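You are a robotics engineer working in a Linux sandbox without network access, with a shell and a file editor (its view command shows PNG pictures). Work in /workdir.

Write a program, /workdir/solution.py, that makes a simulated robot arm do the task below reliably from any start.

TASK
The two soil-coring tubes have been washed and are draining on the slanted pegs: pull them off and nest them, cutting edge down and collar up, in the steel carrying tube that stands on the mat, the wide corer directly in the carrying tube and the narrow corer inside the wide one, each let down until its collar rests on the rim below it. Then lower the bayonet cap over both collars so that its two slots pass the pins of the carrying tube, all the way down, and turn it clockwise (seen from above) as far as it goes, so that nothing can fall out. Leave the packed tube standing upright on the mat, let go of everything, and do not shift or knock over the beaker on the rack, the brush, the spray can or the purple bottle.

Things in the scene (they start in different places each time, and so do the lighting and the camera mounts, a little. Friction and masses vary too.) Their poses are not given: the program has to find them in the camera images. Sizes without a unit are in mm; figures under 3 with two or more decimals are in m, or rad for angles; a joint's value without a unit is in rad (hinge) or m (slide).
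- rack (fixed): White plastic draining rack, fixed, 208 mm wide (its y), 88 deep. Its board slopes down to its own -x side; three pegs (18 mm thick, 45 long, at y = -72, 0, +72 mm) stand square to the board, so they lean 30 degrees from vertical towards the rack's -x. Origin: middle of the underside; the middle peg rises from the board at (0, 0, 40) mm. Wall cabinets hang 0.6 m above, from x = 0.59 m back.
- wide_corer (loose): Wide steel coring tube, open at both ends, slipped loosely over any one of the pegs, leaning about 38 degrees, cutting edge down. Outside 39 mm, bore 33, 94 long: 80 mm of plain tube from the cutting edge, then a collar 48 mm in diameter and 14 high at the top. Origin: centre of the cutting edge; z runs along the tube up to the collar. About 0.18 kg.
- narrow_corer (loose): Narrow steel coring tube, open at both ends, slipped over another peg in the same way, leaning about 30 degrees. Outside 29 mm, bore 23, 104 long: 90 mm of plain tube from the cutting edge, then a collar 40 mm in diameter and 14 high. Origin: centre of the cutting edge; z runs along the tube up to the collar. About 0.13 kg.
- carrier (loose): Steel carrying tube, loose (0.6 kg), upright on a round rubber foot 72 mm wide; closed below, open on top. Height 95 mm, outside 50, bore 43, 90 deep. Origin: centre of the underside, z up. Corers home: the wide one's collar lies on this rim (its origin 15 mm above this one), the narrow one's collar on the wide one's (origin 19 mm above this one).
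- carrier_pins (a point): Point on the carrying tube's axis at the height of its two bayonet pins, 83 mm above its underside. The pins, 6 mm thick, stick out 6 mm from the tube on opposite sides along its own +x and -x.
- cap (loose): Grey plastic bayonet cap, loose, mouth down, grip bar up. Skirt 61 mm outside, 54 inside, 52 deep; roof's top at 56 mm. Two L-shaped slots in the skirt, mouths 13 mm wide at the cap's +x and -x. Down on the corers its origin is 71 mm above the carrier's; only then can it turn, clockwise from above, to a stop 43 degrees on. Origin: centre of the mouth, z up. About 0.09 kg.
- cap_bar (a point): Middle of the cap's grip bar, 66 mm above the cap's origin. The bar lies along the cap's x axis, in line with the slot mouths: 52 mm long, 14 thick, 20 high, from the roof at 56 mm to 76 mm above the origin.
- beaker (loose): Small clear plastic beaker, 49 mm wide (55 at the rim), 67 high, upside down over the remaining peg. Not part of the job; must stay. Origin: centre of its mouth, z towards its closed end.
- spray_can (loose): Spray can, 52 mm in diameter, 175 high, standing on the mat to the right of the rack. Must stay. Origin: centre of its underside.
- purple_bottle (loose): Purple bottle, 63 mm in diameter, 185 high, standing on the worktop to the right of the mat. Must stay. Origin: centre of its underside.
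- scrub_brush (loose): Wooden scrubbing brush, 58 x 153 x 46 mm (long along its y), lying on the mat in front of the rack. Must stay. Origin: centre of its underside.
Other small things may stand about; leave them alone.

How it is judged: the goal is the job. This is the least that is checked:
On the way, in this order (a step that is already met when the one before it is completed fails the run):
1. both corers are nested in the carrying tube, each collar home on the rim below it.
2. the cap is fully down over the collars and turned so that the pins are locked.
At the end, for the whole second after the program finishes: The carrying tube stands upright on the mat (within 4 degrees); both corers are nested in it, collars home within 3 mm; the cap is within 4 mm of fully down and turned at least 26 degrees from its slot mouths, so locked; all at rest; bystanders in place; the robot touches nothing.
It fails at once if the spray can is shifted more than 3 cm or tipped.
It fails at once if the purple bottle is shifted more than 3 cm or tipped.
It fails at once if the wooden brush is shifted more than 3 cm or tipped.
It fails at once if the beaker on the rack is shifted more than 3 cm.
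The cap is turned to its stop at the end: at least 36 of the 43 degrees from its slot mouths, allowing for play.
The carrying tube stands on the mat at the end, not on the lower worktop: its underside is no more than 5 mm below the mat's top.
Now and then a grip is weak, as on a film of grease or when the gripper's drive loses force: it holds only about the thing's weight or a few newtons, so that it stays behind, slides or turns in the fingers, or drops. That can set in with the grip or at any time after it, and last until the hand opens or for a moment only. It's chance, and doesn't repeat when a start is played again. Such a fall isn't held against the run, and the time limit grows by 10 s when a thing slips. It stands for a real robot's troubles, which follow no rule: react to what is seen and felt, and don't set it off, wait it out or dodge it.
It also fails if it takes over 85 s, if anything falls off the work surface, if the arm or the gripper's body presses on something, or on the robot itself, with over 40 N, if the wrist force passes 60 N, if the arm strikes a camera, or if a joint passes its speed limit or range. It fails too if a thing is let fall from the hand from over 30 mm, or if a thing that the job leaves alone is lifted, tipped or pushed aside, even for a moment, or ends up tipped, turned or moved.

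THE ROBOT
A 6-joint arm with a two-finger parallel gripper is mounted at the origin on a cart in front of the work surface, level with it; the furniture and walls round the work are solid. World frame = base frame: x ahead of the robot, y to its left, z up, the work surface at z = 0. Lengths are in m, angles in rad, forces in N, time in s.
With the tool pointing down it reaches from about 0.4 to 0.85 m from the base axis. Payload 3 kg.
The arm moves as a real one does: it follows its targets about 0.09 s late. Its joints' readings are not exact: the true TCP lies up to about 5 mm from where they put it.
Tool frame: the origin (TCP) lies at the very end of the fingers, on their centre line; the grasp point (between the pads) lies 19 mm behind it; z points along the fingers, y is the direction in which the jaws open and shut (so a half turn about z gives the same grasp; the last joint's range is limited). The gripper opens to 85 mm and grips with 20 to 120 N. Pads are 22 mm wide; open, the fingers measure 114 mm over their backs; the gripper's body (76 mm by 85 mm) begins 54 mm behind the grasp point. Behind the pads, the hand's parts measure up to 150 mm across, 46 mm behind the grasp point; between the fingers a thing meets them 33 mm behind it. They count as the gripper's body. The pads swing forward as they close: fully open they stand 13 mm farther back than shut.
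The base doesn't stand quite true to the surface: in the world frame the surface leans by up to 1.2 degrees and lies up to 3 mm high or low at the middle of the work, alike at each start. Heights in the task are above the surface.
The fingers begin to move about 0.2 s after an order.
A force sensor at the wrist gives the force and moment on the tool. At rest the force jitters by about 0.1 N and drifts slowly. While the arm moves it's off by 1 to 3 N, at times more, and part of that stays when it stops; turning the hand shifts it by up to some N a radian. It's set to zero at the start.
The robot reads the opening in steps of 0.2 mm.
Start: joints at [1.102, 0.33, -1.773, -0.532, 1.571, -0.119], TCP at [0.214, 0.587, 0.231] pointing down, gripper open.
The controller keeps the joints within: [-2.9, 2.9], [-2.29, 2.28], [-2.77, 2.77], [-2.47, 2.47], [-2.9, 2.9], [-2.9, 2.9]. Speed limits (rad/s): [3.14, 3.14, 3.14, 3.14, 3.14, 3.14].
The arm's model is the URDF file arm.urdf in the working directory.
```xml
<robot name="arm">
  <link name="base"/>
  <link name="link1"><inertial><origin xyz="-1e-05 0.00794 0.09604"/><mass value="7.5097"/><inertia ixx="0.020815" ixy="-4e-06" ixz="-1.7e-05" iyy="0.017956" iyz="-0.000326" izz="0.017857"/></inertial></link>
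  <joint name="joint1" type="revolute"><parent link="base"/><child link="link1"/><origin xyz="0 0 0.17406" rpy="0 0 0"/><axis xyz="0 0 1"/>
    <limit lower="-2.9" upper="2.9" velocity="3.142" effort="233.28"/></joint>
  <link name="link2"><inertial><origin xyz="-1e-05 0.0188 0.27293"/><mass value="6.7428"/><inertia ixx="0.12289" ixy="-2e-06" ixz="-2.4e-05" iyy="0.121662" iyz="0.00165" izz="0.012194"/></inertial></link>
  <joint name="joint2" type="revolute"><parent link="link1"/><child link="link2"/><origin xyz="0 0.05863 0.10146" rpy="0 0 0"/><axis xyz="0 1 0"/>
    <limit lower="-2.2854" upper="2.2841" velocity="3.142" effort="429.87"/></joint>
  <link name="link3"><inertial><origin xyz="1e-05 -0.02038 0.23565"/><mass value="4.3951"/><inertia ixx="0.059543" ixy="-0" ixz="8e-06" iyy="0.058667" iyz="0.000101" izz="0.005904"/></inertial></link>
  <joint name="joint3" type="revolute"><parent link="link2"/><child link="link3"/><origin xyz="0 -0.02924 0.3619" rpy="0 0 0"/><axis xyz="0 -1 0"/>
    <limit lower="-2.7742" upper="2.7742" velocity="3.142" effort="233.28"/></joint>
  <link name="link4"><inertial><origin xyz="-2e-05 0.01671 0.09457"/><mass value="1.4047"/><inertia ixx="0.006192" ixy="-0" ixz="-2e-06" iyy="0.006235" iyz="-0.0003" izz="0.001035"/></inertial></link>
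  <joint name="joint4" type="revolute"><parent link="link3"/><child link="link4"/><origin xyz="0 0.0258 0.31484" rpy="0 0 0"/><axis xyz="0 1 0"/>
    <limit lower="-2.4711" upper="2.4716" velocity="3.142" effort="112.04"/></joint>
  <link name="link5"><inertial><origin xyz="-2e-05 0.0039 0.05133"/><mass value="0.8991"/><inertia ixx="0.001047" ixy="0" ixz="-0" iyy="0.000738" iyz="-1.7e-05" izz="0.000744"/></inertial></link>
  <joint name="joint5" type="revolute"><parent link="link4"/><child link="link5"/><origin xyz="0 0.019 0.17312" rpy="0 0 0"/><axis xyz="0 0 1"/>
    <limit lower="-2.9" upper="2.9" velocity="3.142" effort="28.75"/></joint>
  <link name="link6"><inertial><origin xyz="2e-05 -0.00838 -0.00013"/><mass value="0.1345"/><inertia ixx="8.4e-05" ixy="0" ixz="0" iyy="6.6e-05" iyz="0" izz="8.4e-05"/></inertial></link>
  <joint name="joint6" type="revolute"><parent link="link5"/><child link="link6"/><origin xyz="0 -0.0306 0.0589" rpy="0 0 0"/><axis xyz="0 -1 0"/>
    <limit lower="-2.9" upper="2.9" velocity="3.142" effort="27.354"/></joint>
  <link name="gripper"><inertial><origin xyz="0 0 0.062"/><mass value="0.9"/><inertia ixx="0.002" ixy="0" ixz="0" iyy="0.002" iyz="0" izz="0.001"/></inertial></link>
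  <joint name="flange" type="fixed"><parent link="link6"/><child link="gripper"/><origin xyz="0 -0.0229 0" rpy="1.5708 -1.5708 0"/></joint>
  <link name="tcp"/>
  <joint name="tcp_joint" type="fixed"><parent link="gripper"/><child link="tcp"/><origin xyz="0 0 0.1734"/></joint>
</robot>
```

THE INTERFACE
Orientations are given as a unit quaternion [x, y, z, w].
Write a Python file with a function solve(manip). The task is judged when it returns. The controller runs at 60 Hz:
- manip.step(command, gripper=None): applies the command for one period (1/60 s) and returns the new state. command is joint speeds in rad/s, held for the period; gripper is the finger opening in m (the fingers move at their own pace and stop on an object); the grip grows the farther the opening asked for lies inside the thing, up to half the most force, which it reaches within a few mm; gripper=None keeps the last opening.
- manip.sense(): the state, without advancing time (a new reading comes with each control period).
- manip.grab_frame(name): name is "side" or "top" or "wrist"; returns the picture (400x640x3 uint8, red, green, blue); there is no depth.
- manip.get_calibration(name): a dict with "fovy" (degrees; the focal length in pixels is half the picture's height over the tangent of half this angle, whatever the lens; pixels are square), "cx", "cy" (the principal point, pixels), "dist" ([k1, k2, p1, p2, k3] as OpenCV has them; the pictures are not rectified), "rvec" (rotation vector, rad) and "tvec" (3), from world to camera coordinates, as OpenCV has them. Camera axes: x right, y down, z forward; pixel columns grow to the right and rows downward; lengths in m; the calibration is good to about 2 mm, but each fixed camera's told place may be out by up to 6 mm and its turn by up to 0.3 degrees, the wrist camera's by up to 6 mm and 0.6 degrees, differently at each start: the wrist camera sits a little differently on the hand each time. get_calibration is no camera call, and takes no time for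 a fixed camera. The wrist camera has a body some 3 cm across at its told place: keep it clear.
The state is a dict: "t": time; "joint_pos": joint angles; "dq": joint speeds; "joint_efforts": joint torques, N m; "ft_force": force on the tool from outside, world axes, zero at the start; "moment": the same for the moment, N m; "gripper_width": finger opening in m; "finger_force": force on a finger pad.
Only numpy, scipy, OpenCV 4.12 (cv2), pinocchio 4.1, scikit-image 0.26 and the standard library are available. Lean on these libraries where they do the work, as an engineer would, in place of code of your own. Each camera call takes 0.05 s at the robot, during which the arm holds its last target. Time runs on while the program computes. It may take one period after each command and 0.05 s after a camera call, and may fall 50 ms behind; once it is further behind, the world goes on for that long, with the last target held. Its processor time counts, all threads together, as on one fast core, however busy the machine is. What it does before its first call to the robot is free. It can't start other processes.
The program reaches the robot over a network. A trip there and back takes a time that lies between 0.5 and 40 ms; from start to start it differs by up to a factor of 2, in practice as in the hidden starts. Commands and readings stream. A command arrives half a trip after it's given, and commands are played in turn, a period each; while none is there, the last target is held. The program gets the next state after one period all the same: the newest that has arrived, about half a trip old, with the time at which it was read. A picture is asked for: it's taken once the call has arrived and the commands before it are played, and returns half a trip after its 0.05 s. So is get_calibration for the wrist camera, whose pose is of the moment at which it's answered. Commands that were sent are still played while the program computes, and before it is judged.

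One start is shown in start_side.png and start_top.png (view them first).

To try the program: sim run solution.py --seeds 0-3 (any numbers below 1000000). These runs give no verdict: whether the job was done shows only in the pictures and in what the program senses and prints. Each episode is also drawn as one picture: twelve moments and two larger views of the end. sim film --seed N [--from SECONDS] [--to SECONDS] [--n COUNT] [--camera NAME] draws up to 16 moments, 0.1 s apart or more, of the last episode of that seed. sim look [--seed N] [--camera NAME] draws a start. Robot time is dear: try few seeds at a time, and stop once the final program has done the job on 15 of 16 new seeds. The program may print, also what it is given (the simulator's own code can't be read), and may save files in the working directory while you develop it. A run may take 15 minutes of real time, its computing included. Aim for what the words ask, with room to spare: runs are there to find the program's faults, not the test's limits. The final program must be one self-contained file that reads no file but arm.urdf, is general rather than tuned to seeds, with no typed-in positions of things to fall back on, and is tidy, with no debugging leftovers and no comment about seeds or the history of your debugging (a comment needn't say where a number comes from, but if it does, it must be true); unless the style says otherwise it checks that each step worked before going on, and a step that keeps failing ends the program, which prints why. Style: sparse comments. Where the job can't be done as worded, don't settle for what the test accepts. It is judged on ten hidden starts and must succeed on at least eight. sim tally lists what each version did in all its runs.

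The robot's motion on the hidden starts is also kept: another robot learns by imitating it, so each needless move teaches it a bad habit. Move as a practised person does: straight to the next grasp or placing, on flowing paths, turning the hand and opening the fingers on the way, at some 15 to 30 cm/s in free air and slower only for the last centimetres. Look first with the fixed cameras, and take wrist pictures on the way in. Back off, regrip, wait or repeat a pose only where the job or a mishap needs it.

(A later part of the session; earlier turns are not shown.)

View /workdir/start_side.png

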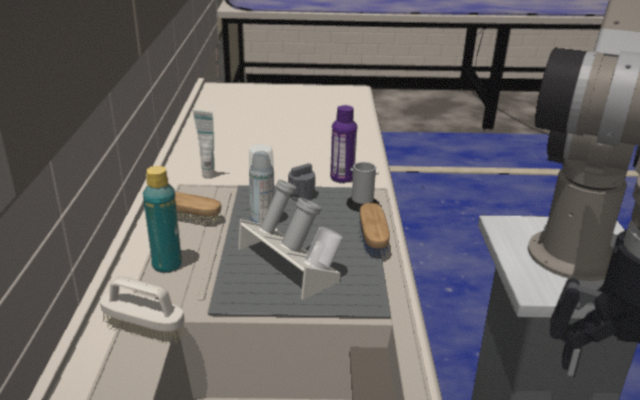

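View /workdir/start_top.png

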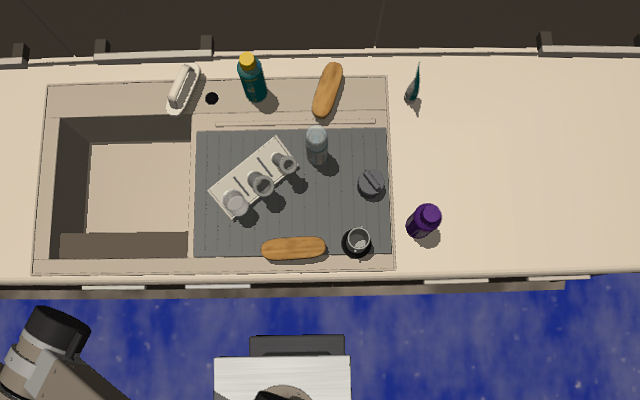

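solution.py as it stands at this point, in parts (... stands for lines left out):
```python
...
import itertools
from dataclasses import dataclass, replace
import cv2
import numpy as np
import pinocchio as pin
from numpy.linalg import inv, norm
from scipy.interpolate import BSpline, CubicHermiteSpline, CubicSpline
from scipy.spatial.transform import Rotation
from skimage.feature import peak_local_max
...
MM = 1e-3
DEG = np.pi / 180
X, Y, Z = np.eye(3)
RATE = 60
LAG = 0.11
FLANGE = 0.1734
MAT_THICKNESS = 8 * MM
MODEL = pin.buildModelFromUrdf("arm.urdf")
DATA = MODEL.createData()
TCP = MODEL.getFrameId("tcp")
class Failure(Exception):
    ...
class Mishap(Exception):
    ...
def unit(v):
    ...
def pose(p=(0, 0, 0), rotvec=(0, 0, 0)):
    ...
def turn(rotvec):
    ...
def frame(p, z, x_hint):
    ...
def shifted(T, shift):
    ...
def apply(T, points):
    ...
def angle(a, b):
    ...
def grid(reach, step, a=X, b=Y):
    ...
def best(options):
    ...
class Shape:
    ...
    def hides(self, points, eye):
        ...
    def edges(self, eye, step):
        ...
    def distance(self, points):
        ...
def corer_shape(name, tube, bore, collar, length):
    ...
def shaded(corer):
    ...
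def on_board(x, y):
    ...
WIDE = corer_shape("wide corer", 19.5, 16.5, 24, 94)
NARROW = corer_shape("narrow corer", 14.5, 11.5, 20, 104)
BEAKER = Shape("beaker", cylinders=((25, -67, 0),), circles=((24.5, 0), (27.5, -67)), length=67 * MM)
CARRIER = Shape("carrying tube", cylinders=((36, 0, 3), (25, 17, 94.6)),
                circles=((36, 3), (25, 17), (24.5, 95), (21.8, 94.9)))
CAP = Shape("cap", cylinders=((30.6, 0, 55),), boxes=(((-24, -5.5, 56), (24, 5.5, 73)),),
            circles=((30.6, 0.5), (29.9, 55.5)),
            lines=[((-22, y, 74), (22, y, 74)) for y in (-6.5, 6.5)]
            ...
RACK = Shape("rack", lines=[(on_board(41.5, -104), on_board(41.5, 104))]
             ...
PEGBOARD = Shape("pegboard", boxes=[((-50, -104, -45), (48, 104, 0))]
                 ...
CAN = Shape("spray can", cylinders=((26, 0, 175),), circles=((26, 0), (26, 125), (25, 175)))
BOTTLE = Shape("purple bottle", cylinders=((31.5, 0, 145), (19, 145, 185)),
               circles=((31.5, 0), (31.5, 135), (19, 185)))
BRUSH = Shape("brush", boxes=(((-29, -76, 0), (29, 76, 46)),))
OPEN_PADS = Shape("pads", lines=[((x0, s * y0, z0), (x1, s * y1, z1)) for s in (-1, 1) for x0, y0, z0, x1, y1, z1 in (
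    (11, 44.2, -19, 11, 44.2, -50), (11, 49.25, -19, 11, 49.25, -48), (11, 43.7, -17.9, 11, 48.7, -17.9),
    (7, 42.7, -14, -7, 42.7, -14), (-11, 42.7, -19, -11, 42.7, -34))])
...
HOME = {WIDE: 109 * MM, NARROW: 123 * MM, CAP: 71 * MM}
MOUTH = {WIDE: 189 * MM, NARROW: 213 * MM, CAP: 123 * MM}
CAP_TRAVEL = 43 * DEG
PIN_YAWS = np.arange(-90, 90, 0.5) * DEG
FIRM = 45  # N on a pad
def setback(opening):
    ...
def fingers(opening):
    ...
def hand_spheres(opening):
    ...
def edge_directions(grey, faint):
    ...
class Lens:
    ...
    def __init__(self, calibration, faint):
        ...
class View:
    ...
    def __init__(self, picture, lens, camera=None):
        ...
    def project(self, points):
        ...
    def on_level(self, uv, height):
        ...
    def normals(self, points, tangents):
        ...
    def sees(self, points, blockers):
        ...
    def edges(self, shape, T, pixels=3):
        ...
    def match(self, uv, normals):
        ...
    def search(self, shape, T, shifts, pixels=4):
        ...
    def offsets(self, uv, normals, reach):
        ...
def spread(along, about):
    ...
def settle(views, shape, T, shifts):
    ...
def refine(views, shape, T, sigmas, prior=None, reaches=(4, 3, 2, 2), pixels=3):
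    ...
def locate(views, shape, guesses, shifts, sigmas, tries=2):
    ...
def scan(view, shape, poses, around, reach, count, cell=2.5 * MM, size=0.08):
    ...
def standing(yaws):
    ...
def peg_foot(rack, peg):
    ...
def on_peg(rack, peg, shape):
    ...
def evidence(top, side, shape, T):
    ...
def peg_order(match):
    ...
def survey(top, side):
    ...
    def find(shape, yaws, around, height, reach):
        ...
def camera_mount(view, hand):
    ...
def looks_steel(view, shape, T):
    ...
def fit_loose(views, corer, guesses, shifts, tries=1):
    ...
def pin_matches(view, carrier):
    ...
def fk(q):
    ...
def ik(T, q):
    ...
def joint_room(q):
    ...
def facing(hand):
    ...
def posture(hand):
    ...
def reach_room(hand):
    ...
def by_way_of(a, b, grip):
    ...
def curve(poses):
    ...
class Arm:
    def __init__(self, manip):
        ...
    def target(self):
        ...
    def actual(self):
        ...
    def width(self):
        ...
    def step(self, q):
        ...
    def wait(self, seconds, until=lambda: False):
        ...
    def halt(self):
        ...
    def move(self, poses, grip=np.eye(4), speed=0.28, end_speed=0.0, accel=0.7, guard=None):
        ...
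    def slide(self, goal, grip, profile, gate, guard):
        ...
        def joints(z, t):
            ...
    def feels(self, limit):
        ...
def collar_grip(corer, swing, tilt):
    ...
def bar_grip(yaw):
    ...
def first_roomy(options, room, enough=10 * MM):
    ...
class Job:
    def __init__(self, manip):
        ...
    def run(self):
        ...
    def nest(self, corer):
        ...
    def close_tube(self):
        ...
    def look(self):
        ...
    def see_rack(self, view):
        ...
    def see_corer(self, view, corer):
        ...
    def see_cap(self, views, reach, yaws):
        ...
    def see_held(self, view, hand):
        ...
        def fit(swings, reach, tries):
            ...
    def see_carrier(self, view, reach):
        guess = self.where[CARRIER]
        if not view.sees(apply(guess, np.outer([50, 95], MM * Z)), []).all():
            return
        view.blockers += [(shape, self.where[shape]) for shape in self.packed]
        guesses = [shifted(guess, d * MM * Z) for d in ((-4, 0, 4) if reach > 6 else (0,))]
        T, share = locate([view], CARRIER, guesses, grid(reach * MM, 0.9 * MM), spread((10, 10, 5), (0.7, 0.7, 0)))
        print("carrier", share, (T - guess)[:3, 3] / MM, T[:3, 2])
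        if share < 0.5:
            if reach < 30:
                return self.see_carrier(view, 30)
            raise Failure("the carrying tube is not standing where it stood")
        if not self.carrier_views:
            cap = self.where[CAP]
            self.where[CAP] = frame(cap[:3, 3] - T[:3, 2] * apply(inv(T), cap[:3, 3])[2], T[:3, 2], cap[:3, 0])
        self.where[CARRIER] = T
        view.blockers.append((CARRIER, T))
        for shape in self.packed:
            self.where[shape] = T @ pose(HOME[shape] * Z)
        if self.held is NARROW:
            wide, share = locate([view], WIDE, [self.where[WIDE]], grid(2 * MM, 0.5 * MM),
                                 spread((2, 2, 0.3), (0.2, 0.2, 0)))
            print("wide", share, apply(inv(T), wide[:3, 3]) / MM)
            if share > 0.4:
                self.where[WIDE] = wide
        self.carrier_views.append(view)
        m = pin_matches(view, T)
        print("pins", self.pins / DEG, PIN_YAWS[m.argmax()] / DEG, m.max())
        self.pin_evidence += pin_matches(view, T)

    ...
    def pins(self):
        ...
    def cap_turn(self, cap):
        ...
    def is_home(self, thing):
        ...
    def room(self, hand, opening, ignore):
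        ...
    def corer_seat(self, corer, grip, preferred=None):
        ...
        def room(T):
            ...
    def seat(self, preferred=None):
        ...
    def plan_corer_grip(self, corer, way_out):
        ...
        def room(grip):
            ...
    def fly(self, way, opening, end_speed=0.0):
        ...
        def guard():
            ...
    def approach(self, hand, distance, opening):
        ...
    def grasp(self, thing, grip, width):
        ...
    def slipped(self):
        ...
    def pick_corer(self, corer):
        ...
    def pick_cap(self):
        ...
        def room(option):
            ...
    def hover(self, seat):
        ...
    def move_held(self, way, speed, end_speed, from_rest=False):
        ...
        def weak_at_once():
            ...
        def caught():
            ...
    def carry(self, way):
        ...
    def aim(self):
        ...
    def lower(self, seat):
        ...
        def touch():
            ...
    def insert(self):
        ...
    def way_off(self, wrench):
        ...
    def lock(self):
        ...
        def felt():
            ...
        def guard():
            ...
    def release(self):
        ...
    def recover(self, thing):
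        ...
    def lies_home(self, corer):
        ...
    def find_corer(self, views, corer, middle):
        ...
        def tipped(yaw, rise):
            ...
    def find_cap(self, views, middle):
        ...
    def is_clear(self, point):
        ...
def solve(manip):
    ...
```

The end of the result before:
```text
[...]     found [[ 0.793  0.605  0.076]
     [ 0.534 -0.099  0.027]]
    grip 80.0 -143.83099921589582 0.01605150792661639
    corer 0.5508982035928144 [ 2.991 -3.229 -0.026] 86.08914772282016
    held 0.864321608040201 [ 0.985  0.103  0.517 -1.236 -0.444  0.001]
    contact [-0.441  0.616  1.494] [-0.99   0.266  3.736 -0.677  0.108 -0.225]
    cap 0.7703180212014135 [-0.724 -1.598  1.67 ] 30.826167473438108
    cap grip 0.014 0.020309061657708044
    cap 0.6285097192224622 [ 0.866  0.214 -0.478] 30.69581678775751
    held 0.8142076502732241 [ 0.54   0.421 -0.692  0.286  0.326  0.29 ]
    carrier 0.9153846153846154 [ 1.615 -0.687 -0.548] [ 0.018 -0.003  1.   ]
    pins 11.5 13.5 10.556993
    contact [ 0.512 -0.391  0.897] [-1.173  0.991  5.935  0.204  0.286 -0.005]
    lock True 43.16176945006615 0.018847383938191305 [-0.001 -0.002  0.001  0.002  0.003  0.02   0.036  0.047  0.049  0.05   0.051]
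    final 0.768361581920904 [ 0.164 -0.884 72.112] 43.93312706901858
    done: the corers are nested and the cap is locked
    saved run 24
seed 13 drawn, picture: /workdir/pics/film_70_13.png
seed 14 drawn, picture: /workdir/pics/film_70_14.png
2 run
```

```bash
cd /workdir && cp solution.py dev/v_debug.py && python - <<'E'
import re
L=open("solution.py").read().split("\n")
out=[l for l in L if not re.match(r'\s*print\("(?!done)',l) and l.strip()!="m = pin_matches(view, T)"]
open("solution.py","w").write("\n".join(out))
E
grep -n "print" solution.py; awk 'length>120{print FILENAME": "FNR": "length}' solution.py; python -m pyflakes solution.py 2>&1 | head; sed -n '/^class Job/,$p' solution.py
```

```text
710:                    print(f"{thing.name}: {mishap}")
716:        print("done: the corers are nested and the cap is locked")
1032:            print(f"{self.held.name}: it has turned in the fingers")
1073:            print(f"{thing.name}: it caught {height / MM:.0f} mm short of home")
1226:        print(f"stopped: {failure}")
solution.py: 120: 123
solution.py: 159: 125
solution.py: 203: 121
solution.py: 870: 123
solution.py: 881: 124
solution.py: 887: 127
solution.py: 896: 128
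solution.py: 961: 121
solution.py: 1044: 133
solution.py: 1183: 127
solution.py: 1194: 132
class Job:
    def __init__(self, manip):
        self.manip, self.arm = manip, Arm(manip)
        self.lenses = {name: Lens(manip.get_calibration(name), faint)
                       for name, faint in (("top", 2.5), ("side", 2.5), ("wrist", 1.2))}
        top, side, wrist = (View(manip.grab_frame(name), lens) for name, lens in self.lenses.items())
        self.mount = camera_mount(wrist, self.arm.actual)
        self.where, self.pegs = survey(top, side)
        carrier, _ = refine([top], CARRIER, self.where[CARRIER], spread((5, 5, 0), (0.5, 0.5, 0)), None, (2, 2, 2), 1.5)
        self.pin_evidence = 0.5 * pin_matches(top, carrier)
        self.rack_seen = self.cap_seen = False
        self.carrier_views = []
        self.packed = []
        self.held = self.grip = self.width = None
        self.twist = 0.0

    def run(self):
        for thing in (WIDE, NARROW, CAP):
            for _ in range(5):
                try:
                    if thing is CAP:
                        self.close_tube()
                    else:
                        self.nest(thing)
                    break
                except Mishap as mishap:
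                    print(f"{thing.name}: {mishap}")
                    if self.recover(thing):
                        break
            else:
                raise Failure(f"the {thing.name} could not be put in place")
            self.packed.append(thing)
        print("done: the corers are nested and the cap is locked")

    def nest(self, corer):
        self.carry(self.pick_corer(corer))
        felt = self.insert()
        self.release()
        if not felt:
            raise Mishap("it was not felt to come home")

    def close_tube(self):
        way = self.pick_cap()
        if not self.is_home(CAP):
            self.carry(way)
            self.insert()
        self.lock()
        self.release()
        self.arm.move([self.arm.target @ pose(-0.08 * Z)])
        self.arm.wait(0.15)
        view, _ = self.look()
        self.where[CAP], share = locate([view], CAP, [self.where[CAP]], grid(3 * MM, MM), spread((3, 3, 3), (1, 1, 5)))
        if not self.is_home(CAP) or self.cap_turn(self.where[CAP]) < CAP_TRAVEL - 6 * DEG:
            raise Mishap("it does not look locked")

    # ------------------------------------------------------------ looking

    def look(self):
        """A wrist view, with the hand's pose at the moment of the picture."""
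        before = self.manip.sense()
        picture = self.manip.grab_frame("wrist")
        after = self.manip.sense()
        track = CubicHermiteSpline(*([before[key], after[key]] for key in ("t", "joint_pos", "dq")))
        hand = fk(track(max(before["t"], after["t"] - 0.05)))
        view = View(picture, self.lenses["wrist"], hand @ self.mount)
        view.blockers = [(fingers(self.arm.width), hand)]
        return view, hand

    def see_rack(self, view):
        guess = self.where[RACK]
        reach, depths = (5, (0,)) if self.rack_seen else (21, (-5, 0, 5))
        rack, share = locate([view], RACK, [shifted(guess, d * MM * Z) for d in depths], grid(reach * MM, 1.3 * MM),
                             spread((10, 10, 10), (0.6, 0.6, 2)), tries=1)
        if share < 0.35:
            raise Failure("the rack is not where the fixed cameras showed it")
        if not self.rack_seen:
            self.where = {shape: shifted(T, (rack - guess)[:3, 3]) for shape, T in self.where.items()}
        self.where[RACK], self.rack_seen = rack, True

    def see_corer(self, view, corer):
        if corer in self.pegs:
            self.see_rack(view)
            guesses = on_peg(self.where[RACK], self.pegs[corer], corer)
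            T, share = locate([view], corer, guesses, grid(7 * MM, 0.7 * MM, *guesses[0][:3, :2].T),
                              spread((5, 5, 2), (4, 4, 0)))
        else:
            guesses = [self.where[corer] @ turn(a * DEG * X) for a in (-4, 0, 4)]
            T, share = fit_loose([view], corer, guesses, grid(12 * MM, MM))
        if share < 0.45:
            raise Mishap("it is not where it was expected")
        self.where[corer] = T

    def see_cap(self, views, reach, yaws):
        guesses = [self.where[CAP] @ turn(yaw * DEG * Z) for yaw in yaws]
        T, share = locate(views, CAP, guesses, grid(reach * MM, MM), spread((5, 5, 1.5), (0.3, 0.3, 8)), tries=1)
        if share < 0.35:
            raise Mishap("it is not where it was expected")
        self.where[CAP] = T

    def see_held(self, view, hand):
        """Measure how the thing sits in the fingers, in which it may have slid or turned."""
        thing, expected = self.held, hand @ self.grip
        pivot = hand @ pose((0, 0, -setback(self.width) - 5 * MM))
        sigmas = spread((3, 3, 3), (3, 3, 3 if thing is CAP else 0))

        def fit(swings, reach, tries):
            guesses = [pivot @ turn(a * DEG * Y) @ inv(pivot) @ expected for a in swings]
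            return locate([view], thing, guesses, grid(reach * MM, 0.7 * MM, hand[:3, 0], hand[:3, 2]), sigmas, tries)

        T, share = fit((-2, 0, 2), 3.5, 1)
        if share < 0.6:
            T, share = best([(T, share), fit(range(-60, 61, 3), 14, 5)])
        if share < 0.45:
            if self.arm.wait(0.4, self.slipped):
                raise Mishap("it slipped from the fingers")
            if share < 0.35:
                raise Failure(f"the {thing.name} is not to be seen between the fingers")
        self.grip = inv(hand) @ T
        view.blockers.append((thing, T))

    def see_carrier(self, view, reach):
        guess = self.where[CARRIER]
        if not view.sees(apply(guess, np.outer([50, 95], MM * Z)), []).all():
            return
        view.blockers += [(shape, self.where[shape]) for shape in self.packed]
        guesses = [shifted(guess, d * MM * Z) for d in ((-4, 0, 4) if reach > 6 else (0,))]
        T, share = locate([view], CARRIER, guesses, grid(reach * MM, 0.9 * MM), spread((10, 10, 5), (0.7, 0.7, 0)))
        if share < 0.5:
            if reach < 30:
                return self.see_carrier(view, 30)
            raise Failure("the carrying tube is not standing where it stood")
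        if not self.carrier_views:
            cap = self.where[CAP]
            self.where[CAP] = frame(cap[:3, 3] - T[:3, 2] * apply(inv(T), cap[:3, 3])[2], T[:3, 2], cap[:3, 0])
        self.where[CARRIER] = T
        view.blockers.append((CARRIER, T))
        for shape in self.packed:
            self.where[shape] = T @ pose(HOME[shape] * Z)
        if self.held is NARROW:
            wide, share = locate([view], WIDE, [self.where[WIDE]], grid(2 * MM, 0.5 * MM),
                                 spread((2, 2, 0.3), (0.2, 0.2, 0)))
            if share > 0.4:
                self.where[WIDE] = wide
        self.carrier_views.append(view)
        self.pin_evidence += pin_matches(view, T)

    @property
    def pins(self):
        """The pins' direction about the carrier's axis, which is where the slot mouths must be."""
        return PIN_YAWS[np.argmax(self.pin_evidence)] + self.twist

    def cap_turn(self, cap):
        """How far the cap is turned clockwise from where its slot mouths meet the pins."""
        x = (inv(self.where[CARRIER]) @ cap)[:3, 0]
        return (self.pins - np.arctan2(x[1], x[0]) + np.pi / 2) % np.pi - np.pi / 2

    def is_home(self, thing):
        x, y, z = apply(inv(self.where[CARRIER]), self.where[thing][:3, 3])
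        return np.hypot(x, y) < 8 * MM and abs(z - HOME[thing]) < 4 * MM

    # ------------------------------------------------------------ planning

    def room(self, hand, opening, ignore):
        """The hand's least distance from the mat, the other things and the arm's limits."""
        centres, radii = hand_spheres(opening)
        centres = apply(hand, centres)
        things = {**self.where, PEGBOARD: peg_foot(self.where[RACK], 0)}
        gaps = [centres[:, 2] - things.pop(RACK)[2, 3] + 5 * MM]
        for shape, T in things.items():
            if shape not in ignore:
                doubt = 16 * MM if shape in (CAN, BOTTLE) else -6 * MM if shape in self.pegs else 0
                gaps.append(shape.distance(apply(inv(T), centres)) - doubt)
        return min((np.min(gaps, 0) - radii).min(), reach_room(hand))

    def corer_seat(self, corer, grip, preferred=None):
        """The corer's pose at home, turned so that the hand has room; and that room."""
        if preferred is None:
            # Looking across the pins, the camera sees both stand out from the tube.
            preferred = np.clip(self.pins + 85 * DEG, 50 * DEG, 115 * DEG)
        below = self.where[WIDE] @ pose(-HOME[WIDE] * Z) if corer is NARROW else self.where[CARRIER]
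        upright = frame(apply(below, HOME[corer] * Z), self.where[CARRIER][:3, 2], X)
        yaws = preferred + np.r_[0, 15, -15, 30, -30, 45, -45, -60:-301:-20] * DEG
        seats = [upright @ turn((yaw - facing(upright @ inv(grip))) * Z) for yaw in yaws]

        def room(T):
            hand = T @ inv(grip)
            return min(self.room(hand, corer.width + 14 * MM, (CARRIER, WIDE, corer)), reach_room(shifted(hand, 0.13 * Z)))

        return first_roomy(seats, room, 5 * MM)

    def seat(self, preferred=None):
        """The held thing's pose when it is home."""
        if self.held is not CAP:
            return self.corer_seat(self.held, self.grip, preferred)[0]
        now = facing(self.arm.target)
        seats = [self.where[CARRIER] @ pose(HOME[CAP] * Z, (self.pins + half) * Z) for half in (0, np.pi)]
        seats.sort(key=lambda T: abs(facing(T @ inv(self.grip)) - now))
        return first_roomy(seats, lambda T: min(reach_room(T @ turn(-a * DEG * Z) @ inv(self.grip)) for a in (0, 56)), 0)[0]

    def plan_corer_grip(self, corer, way_out):
        if corer in self.pegs:
            options = itertools.product(range(-40, 61, 10), range(20, 41, 5))
        else:
            options = [(swing + half, tilt * sign) for swing in (0, 15, -15, 30, -30, 60, -60, 90) for tilt in range(20, 86, 5)
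                       for half, sign in ((0, 1), (180, -1))]
        options = sorted(options, key=lambda o: abs((o[0] + 90) % 180 - 90) + 3 * abs(o[1]))

        def room(grip):
            hand, opening = self.where[corer] @ inv(grip), corer.width + 14 * MM
            space = self.room(hand, opening, (corer,))
            if space > -3 * MM:
                passed = shifted(hand, way_out), hand @ pose(-40 * MM * Z), hand @ pose(-110 * MM * Z)
                space = min(space, self.corer_seat(corer, grip)[1] + 5 * MM, *(self.room(T, opening, (corer,)) for T in passed))
            return space

        grip, space = first_roomy((collar_grip(corer, swing * DEG, tilt * DEG) for swing, tilt in options), room)
        if space <= -3 * MM:
            raise Failure(f"there is no room to grasp the {corer.name}")
        return grip

    # ------------------------------------------------------------ picking up

    def fly(self, way, opening, end_speed=0.0):
        """Fly the empty hand over the other things to the way's last pose, setting the fingers en route."""
        arm, safe = self.arm, 0.21
        here = arm.target
        if here[2, 3] < safe and norm((way[0] - here)[:2, 3]) > 0.05:
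            away, first = (shifted(T, max(0, safe - T[2, 3]) * Z) for T in (here @ pose(-0.07 * Z), way[0]))
            way = [away, *by_way_of(away, first, np.eye(4)), first, *way[1:]]
        else:
            way = by_way_of(here, way[0], np.eye(4)) + way
        limit = max(16, norm(arm.wrench[:3]) + 5)

        def guard():
            if norm((arm.actual - here)[:3, 3]) > 0.04:
                arm.opening = opening
            return norm(arm.wrench[:3]) > limit

        if not arm.move(way, end_speed=end_speed, guard=guard):
            arm.halt()
            raise Failure("the hand met something on its way")
        arm.opening = opening

    def approach(self, hand, distance, opening):
        near = hand @ pose(-distance * Z)
        if norm((self.arm.target - hand)[:3, 3]) < distance:
            self.fly([near], opening)
            self.arm.wait(0.15)
        else:
            self.fly([near @ pose(-0.07 * Z), near], opening, 0.05)

    def grasp(self, thing, grip, width):
        arm, back = self.arm, turn(np.pi * X)
        hand = self.where[thing] @ inv(grip)
        if not arm.slide(hand @ back, back, ((0, 25), (8, 70), (25, 130)), 12 * MM, arm.feels(7)):
            arm.halt()
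            raise Mishap("the fingers met something on the way in")
        arm.step(ik(hand, arm.q))
        arm.opening = width - 12 * MM
        arm.wait(0.7, lambda: arm.state["finger_force"] > FIRM)
        self.held, self.grip, self.width = thing, grip, width
        if abs(arm.width - width + 2 * MM) > 4 * MM or arm.state["finger_force"] < FIRM:
            raise Mishap("the fingers did not close firmly on it")

    def slipped(self):
        return self.arm.width < self.width - 7 * MM

    def pick_corer(self, corer):
        """Grasp the corer; returns the way that takes it clear."""
        # A little steeper than the peg, so that the tube comes away from the side on which it rests.
        pull = self.where[RACK][:3, :3] @ unit(np.array([-0.47, 0, 0.88])) if corer in self.pegs else Z
        grip = self.plan_corer_grip(corer, 60 * MM * pull)
        self.approach(self.where[corer] @ inv(grip), 55 * MM, corer.width + 14 * MM)
        self.see_corer(self.look()[0], corer)
        self.grasp(corer, grip, corer.width)
        start = self.where[corer]
        clear = shifted(start, 85 * MM * pull)
        return [shifted(start, 25 * MM * pull), shifted(start, 75 * MM * pull), shifted(clear, (0.26 - clear[2, 3]) * Z)]

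    def pick_cap(self):
        """Grasp the cap by its bar; returns the way that takes it clear."""
        views = []
        if not self.cap_seen:
            self.cap_seen, views = True, self.carrier_views[-2:]
            self.see_cap(views, 14, range(-16, 17, 8))
        if self.where[CAP][0, 0] < 0:
            self.where[CAP] = self.where[CAP] @ turn(np.pi * Z)
        ignore = (CAP, CARRIER, WIDE, NARROW) if self.where[CAP][2, 3] > 0.05 else (CAP,)

        def room(option):
            grip, width = option
            return self.room(self.where[CAP] @ inv(grip), width + 16 * MM, ignore)

        (grip, width), space = first_roomy([bar_grip(yaw * DEG) for yaw in (0, 90, -90)], room, -5 * MM)
        if space < -14 * MM:
            raise Failure("there is no room to grasp the cap")
        self.approach(self.where[CAP] @ inv(grip), 60 * MM, width + 16 * MM)
        self.see_cap(views + [self.look()[0]], 4 if views else 10, (0,) if views else (-8, 0, 8))
        self.grasp(CAP, grip, width)
        start = self.where[CAP]
        return [shifted(start, 30 * MM * Z), shifted(start, (0.175 - start[2, 3]) * Z)]

    # ------------------------------------------------------------ putting in

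    def hover(self, seat):
        return seat @ pose((MOUTH[self.held] - HOME[self.held] + 22 * MM) * Z)

    def move_held(self, way, speed, end_speed, from_rest=False):
        arm, start = self.arm, self.arm.target
        # The pads press the thing down as they close; that force goes as soon as it is lifted.
        lifted = arm.state["t"] + 0.4

        def weak_at_once():
            return from_rest and arm.state["finger_force"] < FIRM and norm((arm.target - start)[:3, 3]) < 35 * MM

        def caught():
            return norm(arm.wrench[:3]) > (16 if arm.state["t"] > lifted else 45)

        if arm.move(way, self.grip, speed, end_speed, 0.5, lambda: self.slipped() or weak_at_once() or caught()):
            return
        if self.slipped():
            raise Mishap("it slipped from the fingers")
        bumped = caught()
        if bumped:
            arm.halt()
        if from_rest and norm((arm.target - start)[:3, 3]) < 45 * MM:
            arm.move([shifted(start, 2 * MM * Z)], speed=0.08, guard=arm.feels(20))
            raise Mishap("it caught as it was lifted" if bumped else "the grip went weak as it was lifted")
        raise Failure(f"the {self.held.name} caught on something")

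    def carry(self, way):
        """Take the held thing by the given poses to just above the carrier's mouth."""
        hover = self.hover(self.seat())
        above = hover @ pose(max(25 * MM, way[-1][2, 3] - hover[2, 3]) * Z)
        way = way + by_way_of(way[-1], above, self.grip) + [above, hover @ pose(10 * MM * Z), hover]
        self.move_held(way, 0.25, 0.03, from_rest=True)

    def aim(self):
        """Measure the held thing and the carrier in one picture; returns the thing's seat."""
        for _ in range(4):
            view, hand = self.look()
            if self.slipped():
                raise Mishap("it slipped from the fingers")
            self.see_held(view, hand)
            self.see_carrier(view, 5 if self.carrier_views else 16)
            seat = self.seat(facing(hand))
            if angle(seat[:3, 2], (hand @ self.grip)[:3, 2]) < 6 * DEG:
                return seat
            print(f"{self.held.name}: it has turned in the fingers")
            self.move_held([self.hover(seat)], 0.15, 0)
            self.arm.wait(0.2)
        raise Failure(f"the {self.held.name} keeps turning in the fingers")

    def lower(self, seat):
        """Let the held thing down until something is felt; returns that wrench, or None."""
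        arm, lead = self.arm, pose(-self.held.length * Z)
        mouth = (MOUTH[self.held] - HOME[self.held]) / MM
        if self.held is CAP:
            profile = ((-5, 10), (1, 10), (5, 30), (18, 30), (24, 45), (55, 45), (70, 70))
        else:
            profile = ((-5, 10), (1, 10), (8, 55), (22, 120), (mouth - 28, 120), (mouth - 12, 35), (mouth + 3, 35), (mouth + 15, 70))
        zero = arm.wrench.copy()

        def touch():
            change = arm.wrench - zero
            zero[:] += 0.02 * change
            return change[2] > 2.5 + 15 * arm.speed or norm(change[:2]) > 6 or self.slipped()

        if arm.slide(seat @ lead, self.grip @ lead, profile, (mouth + 2) * MM, touch):
            return None
        arm.halt()
        if self.slipped():
            raise Mishap("it slipped from the fingers")
        return arm.wrench - zero

    def insert(self):
        """Let the held thing down to its home; returns whether it was felt to arrive there."""
        arm, thing = self.arm, self.held
        nudge, twists = np.zeros(3), iter((7, -7, 14, -14, 0, 0))
        for _ in range(6):
            seat = shifted(self.aim(), nudge)
            wrench = self.lower(seat)
            self.where[thing] = arm.actual @ self.grip
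            height = apply(inv(seat), self.where[thing][:3, 3])[2]
            # A corer that has slid up between the pads stops early, with the pads on the rim.
            pads = apply(inv(self.grip), np.array([[x, 0, -setback(self.width)] for x in (-9 * MM, 9 * MM)]))
            early = 0 if thing is CAP else np.clip(-pads[:, 2].min() - 14 * MM, 0, 22 * MM)
            if height < early + 3 * MM:
                return wrench is not None and height < 3 * MM
            print(f"{thing.name}: it caught {height / MM:.0f} mm short of home")
            if thing is CAP and height < 19 * MM:
                self.twist = next(twists) * DEG
            else:
                nudge = nudge + 1.3 * MM * self.way_off(wrench)
            self.move_held([self.hover(seat)], 0.1, 0)
            arm.wait(0.15)
        raise Failure(f"the {thing.name} does not go into place")

    def way_off(self, wrench):
        """The level direction that takes the held thing off the edge on which it has landed."""
        force, moment = wrench[:3], wrench[3:]
        if norm(force[:2]) > 0.6 * force[2]:
            return unit(force * [1, 1, 0])
        end = apply(self.where[self.held], -self.held.length * Z)
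        lever = end - apply(self.arm.actual, -FLANGE * Z)
        side = unit(np.cross(Z, moment - np.cross(lever, force)))
        return side if self.held is CAP else -side

    def lock(self):
        """Turn the cap clockwise to its stop, where a little torque shows and the loose carrier turns along."""
        arm = self.arm
        start = arm.target
        left = max(CAP_TRAVEL - self.cap_turn(start @ self.grip), 0)
        running, late = [arm.wrench[5]], []

        def felt():
            return len(late) >= 9 and np.median(late[-9:]) - np.median(running) > 0.025

        def guard():
            early = self.cap_turn(arm.actual @ self.grip) < CAP_TRAVEL - 6 * DEG
            (running if early else late).append(arm.wrench[5])
            return felt() or arm.wrench[5] - running[0] > 0.4

        if left < 8 * DEG or arm.move([start @ turn((left - 2 * DEG) * Z)], speed=0.17, end_speed=0.055, guard=guard):
            arm.move([start @ turn((left + 11 * DEG) * Z)], speed=0.055, guard=guard)
        arm.wait(0.05)
        self.where[CAP] = arm.actual @ self.grip
        # A cap that ran freely past where the stop must be has reached it, felt or not.
        ran_freely = np.median(running) - running[0] < 0.03 and self.cap_turn(self.where[CAP]) > CAP_TRAVEL + 7 * DEG
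        if not (felt() or ran_freely) or abs(arm.width - self.width + 2 * MM) > 3.5 * MM:
            raise Mishap("it did not turn to its stop")

    def release(self):
        arm = self.arm
        arm.opening = self.width + 14 * MM
        arm.wait(1.0, lambda: arm.width > self.width + 2 * MM)
        self.held = None

    # ------------------------------------------------------------ recovering

    def recover(self, thing):
        """Let go and find out where the thing has got to; returns True if it is a corer and home."""
        arm = self.arm
        last = arm.actual @ self.grip if self.held else self.where[thing]
        barely_moved = self.held and norm((last - self.where[thing])[:3, 3]) < 40 * MM
        x, y, _ = apply(inv(self.where[CARRIER]), last[:3, 3])
        over_carrier = np.hypot(x, y) < 30 * MM
        if self.held:
            self.release()
        if barely_moved and not over_carrier:
            return False
        self.pegs.pop(thing, None)
        if over_carrier and thing is not CAP and self.lies_home(thing):
            return True
        middle = (2 * self.where[RACK] + self.where[CARRIER] + self.where[CAP])[:3, 3] / 4 * [1, 1, 0]
        views, side = [], np.copysign(0.06, last[1, 3] - middle[1])
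        for y in (side, -side):
            self.fly([frame(middle + (-0.045, y, 0.3), -Z, X) @ turn(8 * DEG * Y)], 85 * MM)
            arm.wait(0.3)
            views.append(self.look()[0])
        self.where.pop(thing)
        self.see_carrier(min(views, key=lambda view: norm(view.eye - self.where[CARRIER][:3, 3])), 16)
        for view in views:
            view.blockers += [(shape, T) for shape, T in self.where.items() if shape.cylinders]
        self.where[thing] = self.find_cap(views, middle) if thing is CAP else self.find_corer(views, thing, middle)
        return False

    def lies_home(self, corer):
        """Look into the carrier for the corer's bore."""
        seat, _ = self.corer_seat(corer, collar_grip(corer, 0, 20 * DEG))
        self.fly([shifted(seat @ inv(collar_grip(corer, 0, 20 * DEG)), 0.08 * Z)], corer.width + 14 * MM)
        self.arm.wait(0.3)
        view, _ = self.look()
        self.see_carrier(view, 16)
        view.blockers = view.blockers[:1]
        home = self.where[CARRIER] @ pose(HOME[corer] * Z)
        T, share = locate([view], Shape("bore", circles=corer.circles[-2:]), [home], grid(3 * MM, 0.5 * MM),
                          spread((2, 2, 0.5), (0.2, 0.2, 0)))
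        self.where[corer] = T
        return share > 0.45

    def find_corer(self, views, corer, middle):
        """The pose of a dropped corer: back on a peg, standing, lying or leaning."""
        for peg in {-1, 0, 1} - set(self.pegs.values()):
            T, share = fit_loose(views, corer, on_peg(self.where[RACK], peg, corer), grid(6 * MM, 1.5 * MM))
            if share > 0.55:
                self.pegs[corer] = peg
                return T

        def tipped(yaw, rise):
            """Its pose about its middle, and the height at which that rests on the mat."""
            height = corer.cylinders[0][0] * MM * np.cos(rise * DEG) + corer.length / 2 * np.sin(rise * DEG)
            T = turn(yaw * DEG * Z) @ turn((rise - 90) * DEG * Y) @ pose(corer.length / 2 * Z)
            return T, self.where[CARRIER][2, 3] + height

        hatched, sightings = shaded(corer), []
        for view, (rise, yaws) in itertools.product(views, ((3, range(0, 360, 10)), (90, [0]))):
            up = tipped(0, rise)[1] * Z
            for T in scan(view, hatched, [shifted(tipped(yaw, rise)[0], up) for yaw in yaws], middle + up, 0.25, 4):
                T, match = best([settle([view], hatched, T @ turn(a * DEG * X), grid(7.5 * MM, 1.5 * MM)) for a in (-4, 0, 4)])
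                if match > 0.5 and self.is_clear(apply(T, -corer.length / 2 * Z)) and looks_steel(view, hatched, T):
                    sightings.append((match, view, T))
        found = [(None, 0)]
        for match, view, T in sorted(sightings, key=lambda sighting: -sighting[0])[:3]:
            guesses = [T]
            if T[2, 2] < 0.9:
                # Either end may be the collar, and it may be propped up anywhere along the line of sight.
                ray, yaw = apply(T, -corer.length / 2 * Z) - view.eye, np.arctan2(-T[1, 2], -T[0, 2]) / DEG
                leans = [(*tipped(yaw + half, rise), lift * MM)
                         for half, rise, lift in itertools.product((0, 180), (3, 18, 33), (0, 20, 40))]
                guesses = [shifted(about, view.eye + ray * (height + lift - view.eye[2]) / ray[2]) for about, height, lift in leans]
            T, share = fit_loose(views, corer, guesses, grid(15 * MM, 1.5 * MM), 8)
            found.append((T, 2 * match + share - (0.1 if 45 * MM < T[2, 3] < 90 * MM else 0)))
        T, score = best(found)
        if score < 1.74:
            raise Failure(f"the {corer.name} is not to be found")
        return T

    def find_cap(self, views, middle):
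        """The pose of a dropped cap: on the carrier, or standing on the mat."""
        carrier, yaws = self.where[CARRIER], range(-90, 90, 10)
        guesses = [carrier @ pose(HOME[CAP] * Z + above * MM * Z, yaw * DEG * Z) for above in (0, 15) for yaw in yaws]
        found = [locate(views, CAP, guesses, grid(4 * MM, MM), spread((4, 4, 4), (2, 2, 8)), tries=4)]
        poses = [frame(carrier[2, 3] * Z, carrier[:3, 2], X) @ turn(yaw * DEG * Z) for yaw in yaws]
        for view in views:
            for T in scan(view, CAP, poses, middle + 0.065 * Z, 0.25, 6):
                if self.is_clear(apply(T, 0.03 * Z)):
                    found.append(locate(views, CAP, [T], grid(9 * MM, 1.5 * MM), spread((8, 8, 3), (0.5, 0.5, 8))))
        T, share = best(found)
        if share < 0.5:
            raise Failure("the cap is not to be found standing upright")
        return T

    def is_clear(self, point):
        return all(shape.distance(apply(inv(T), point[None])) > 5 * MM
                   for shape, T in self.where.items() if shape is not RACK)


def solve(manip):
    try:
        Job(manip).run()
    except Failure as failure:
        print(f"stopped: {failure}")
```

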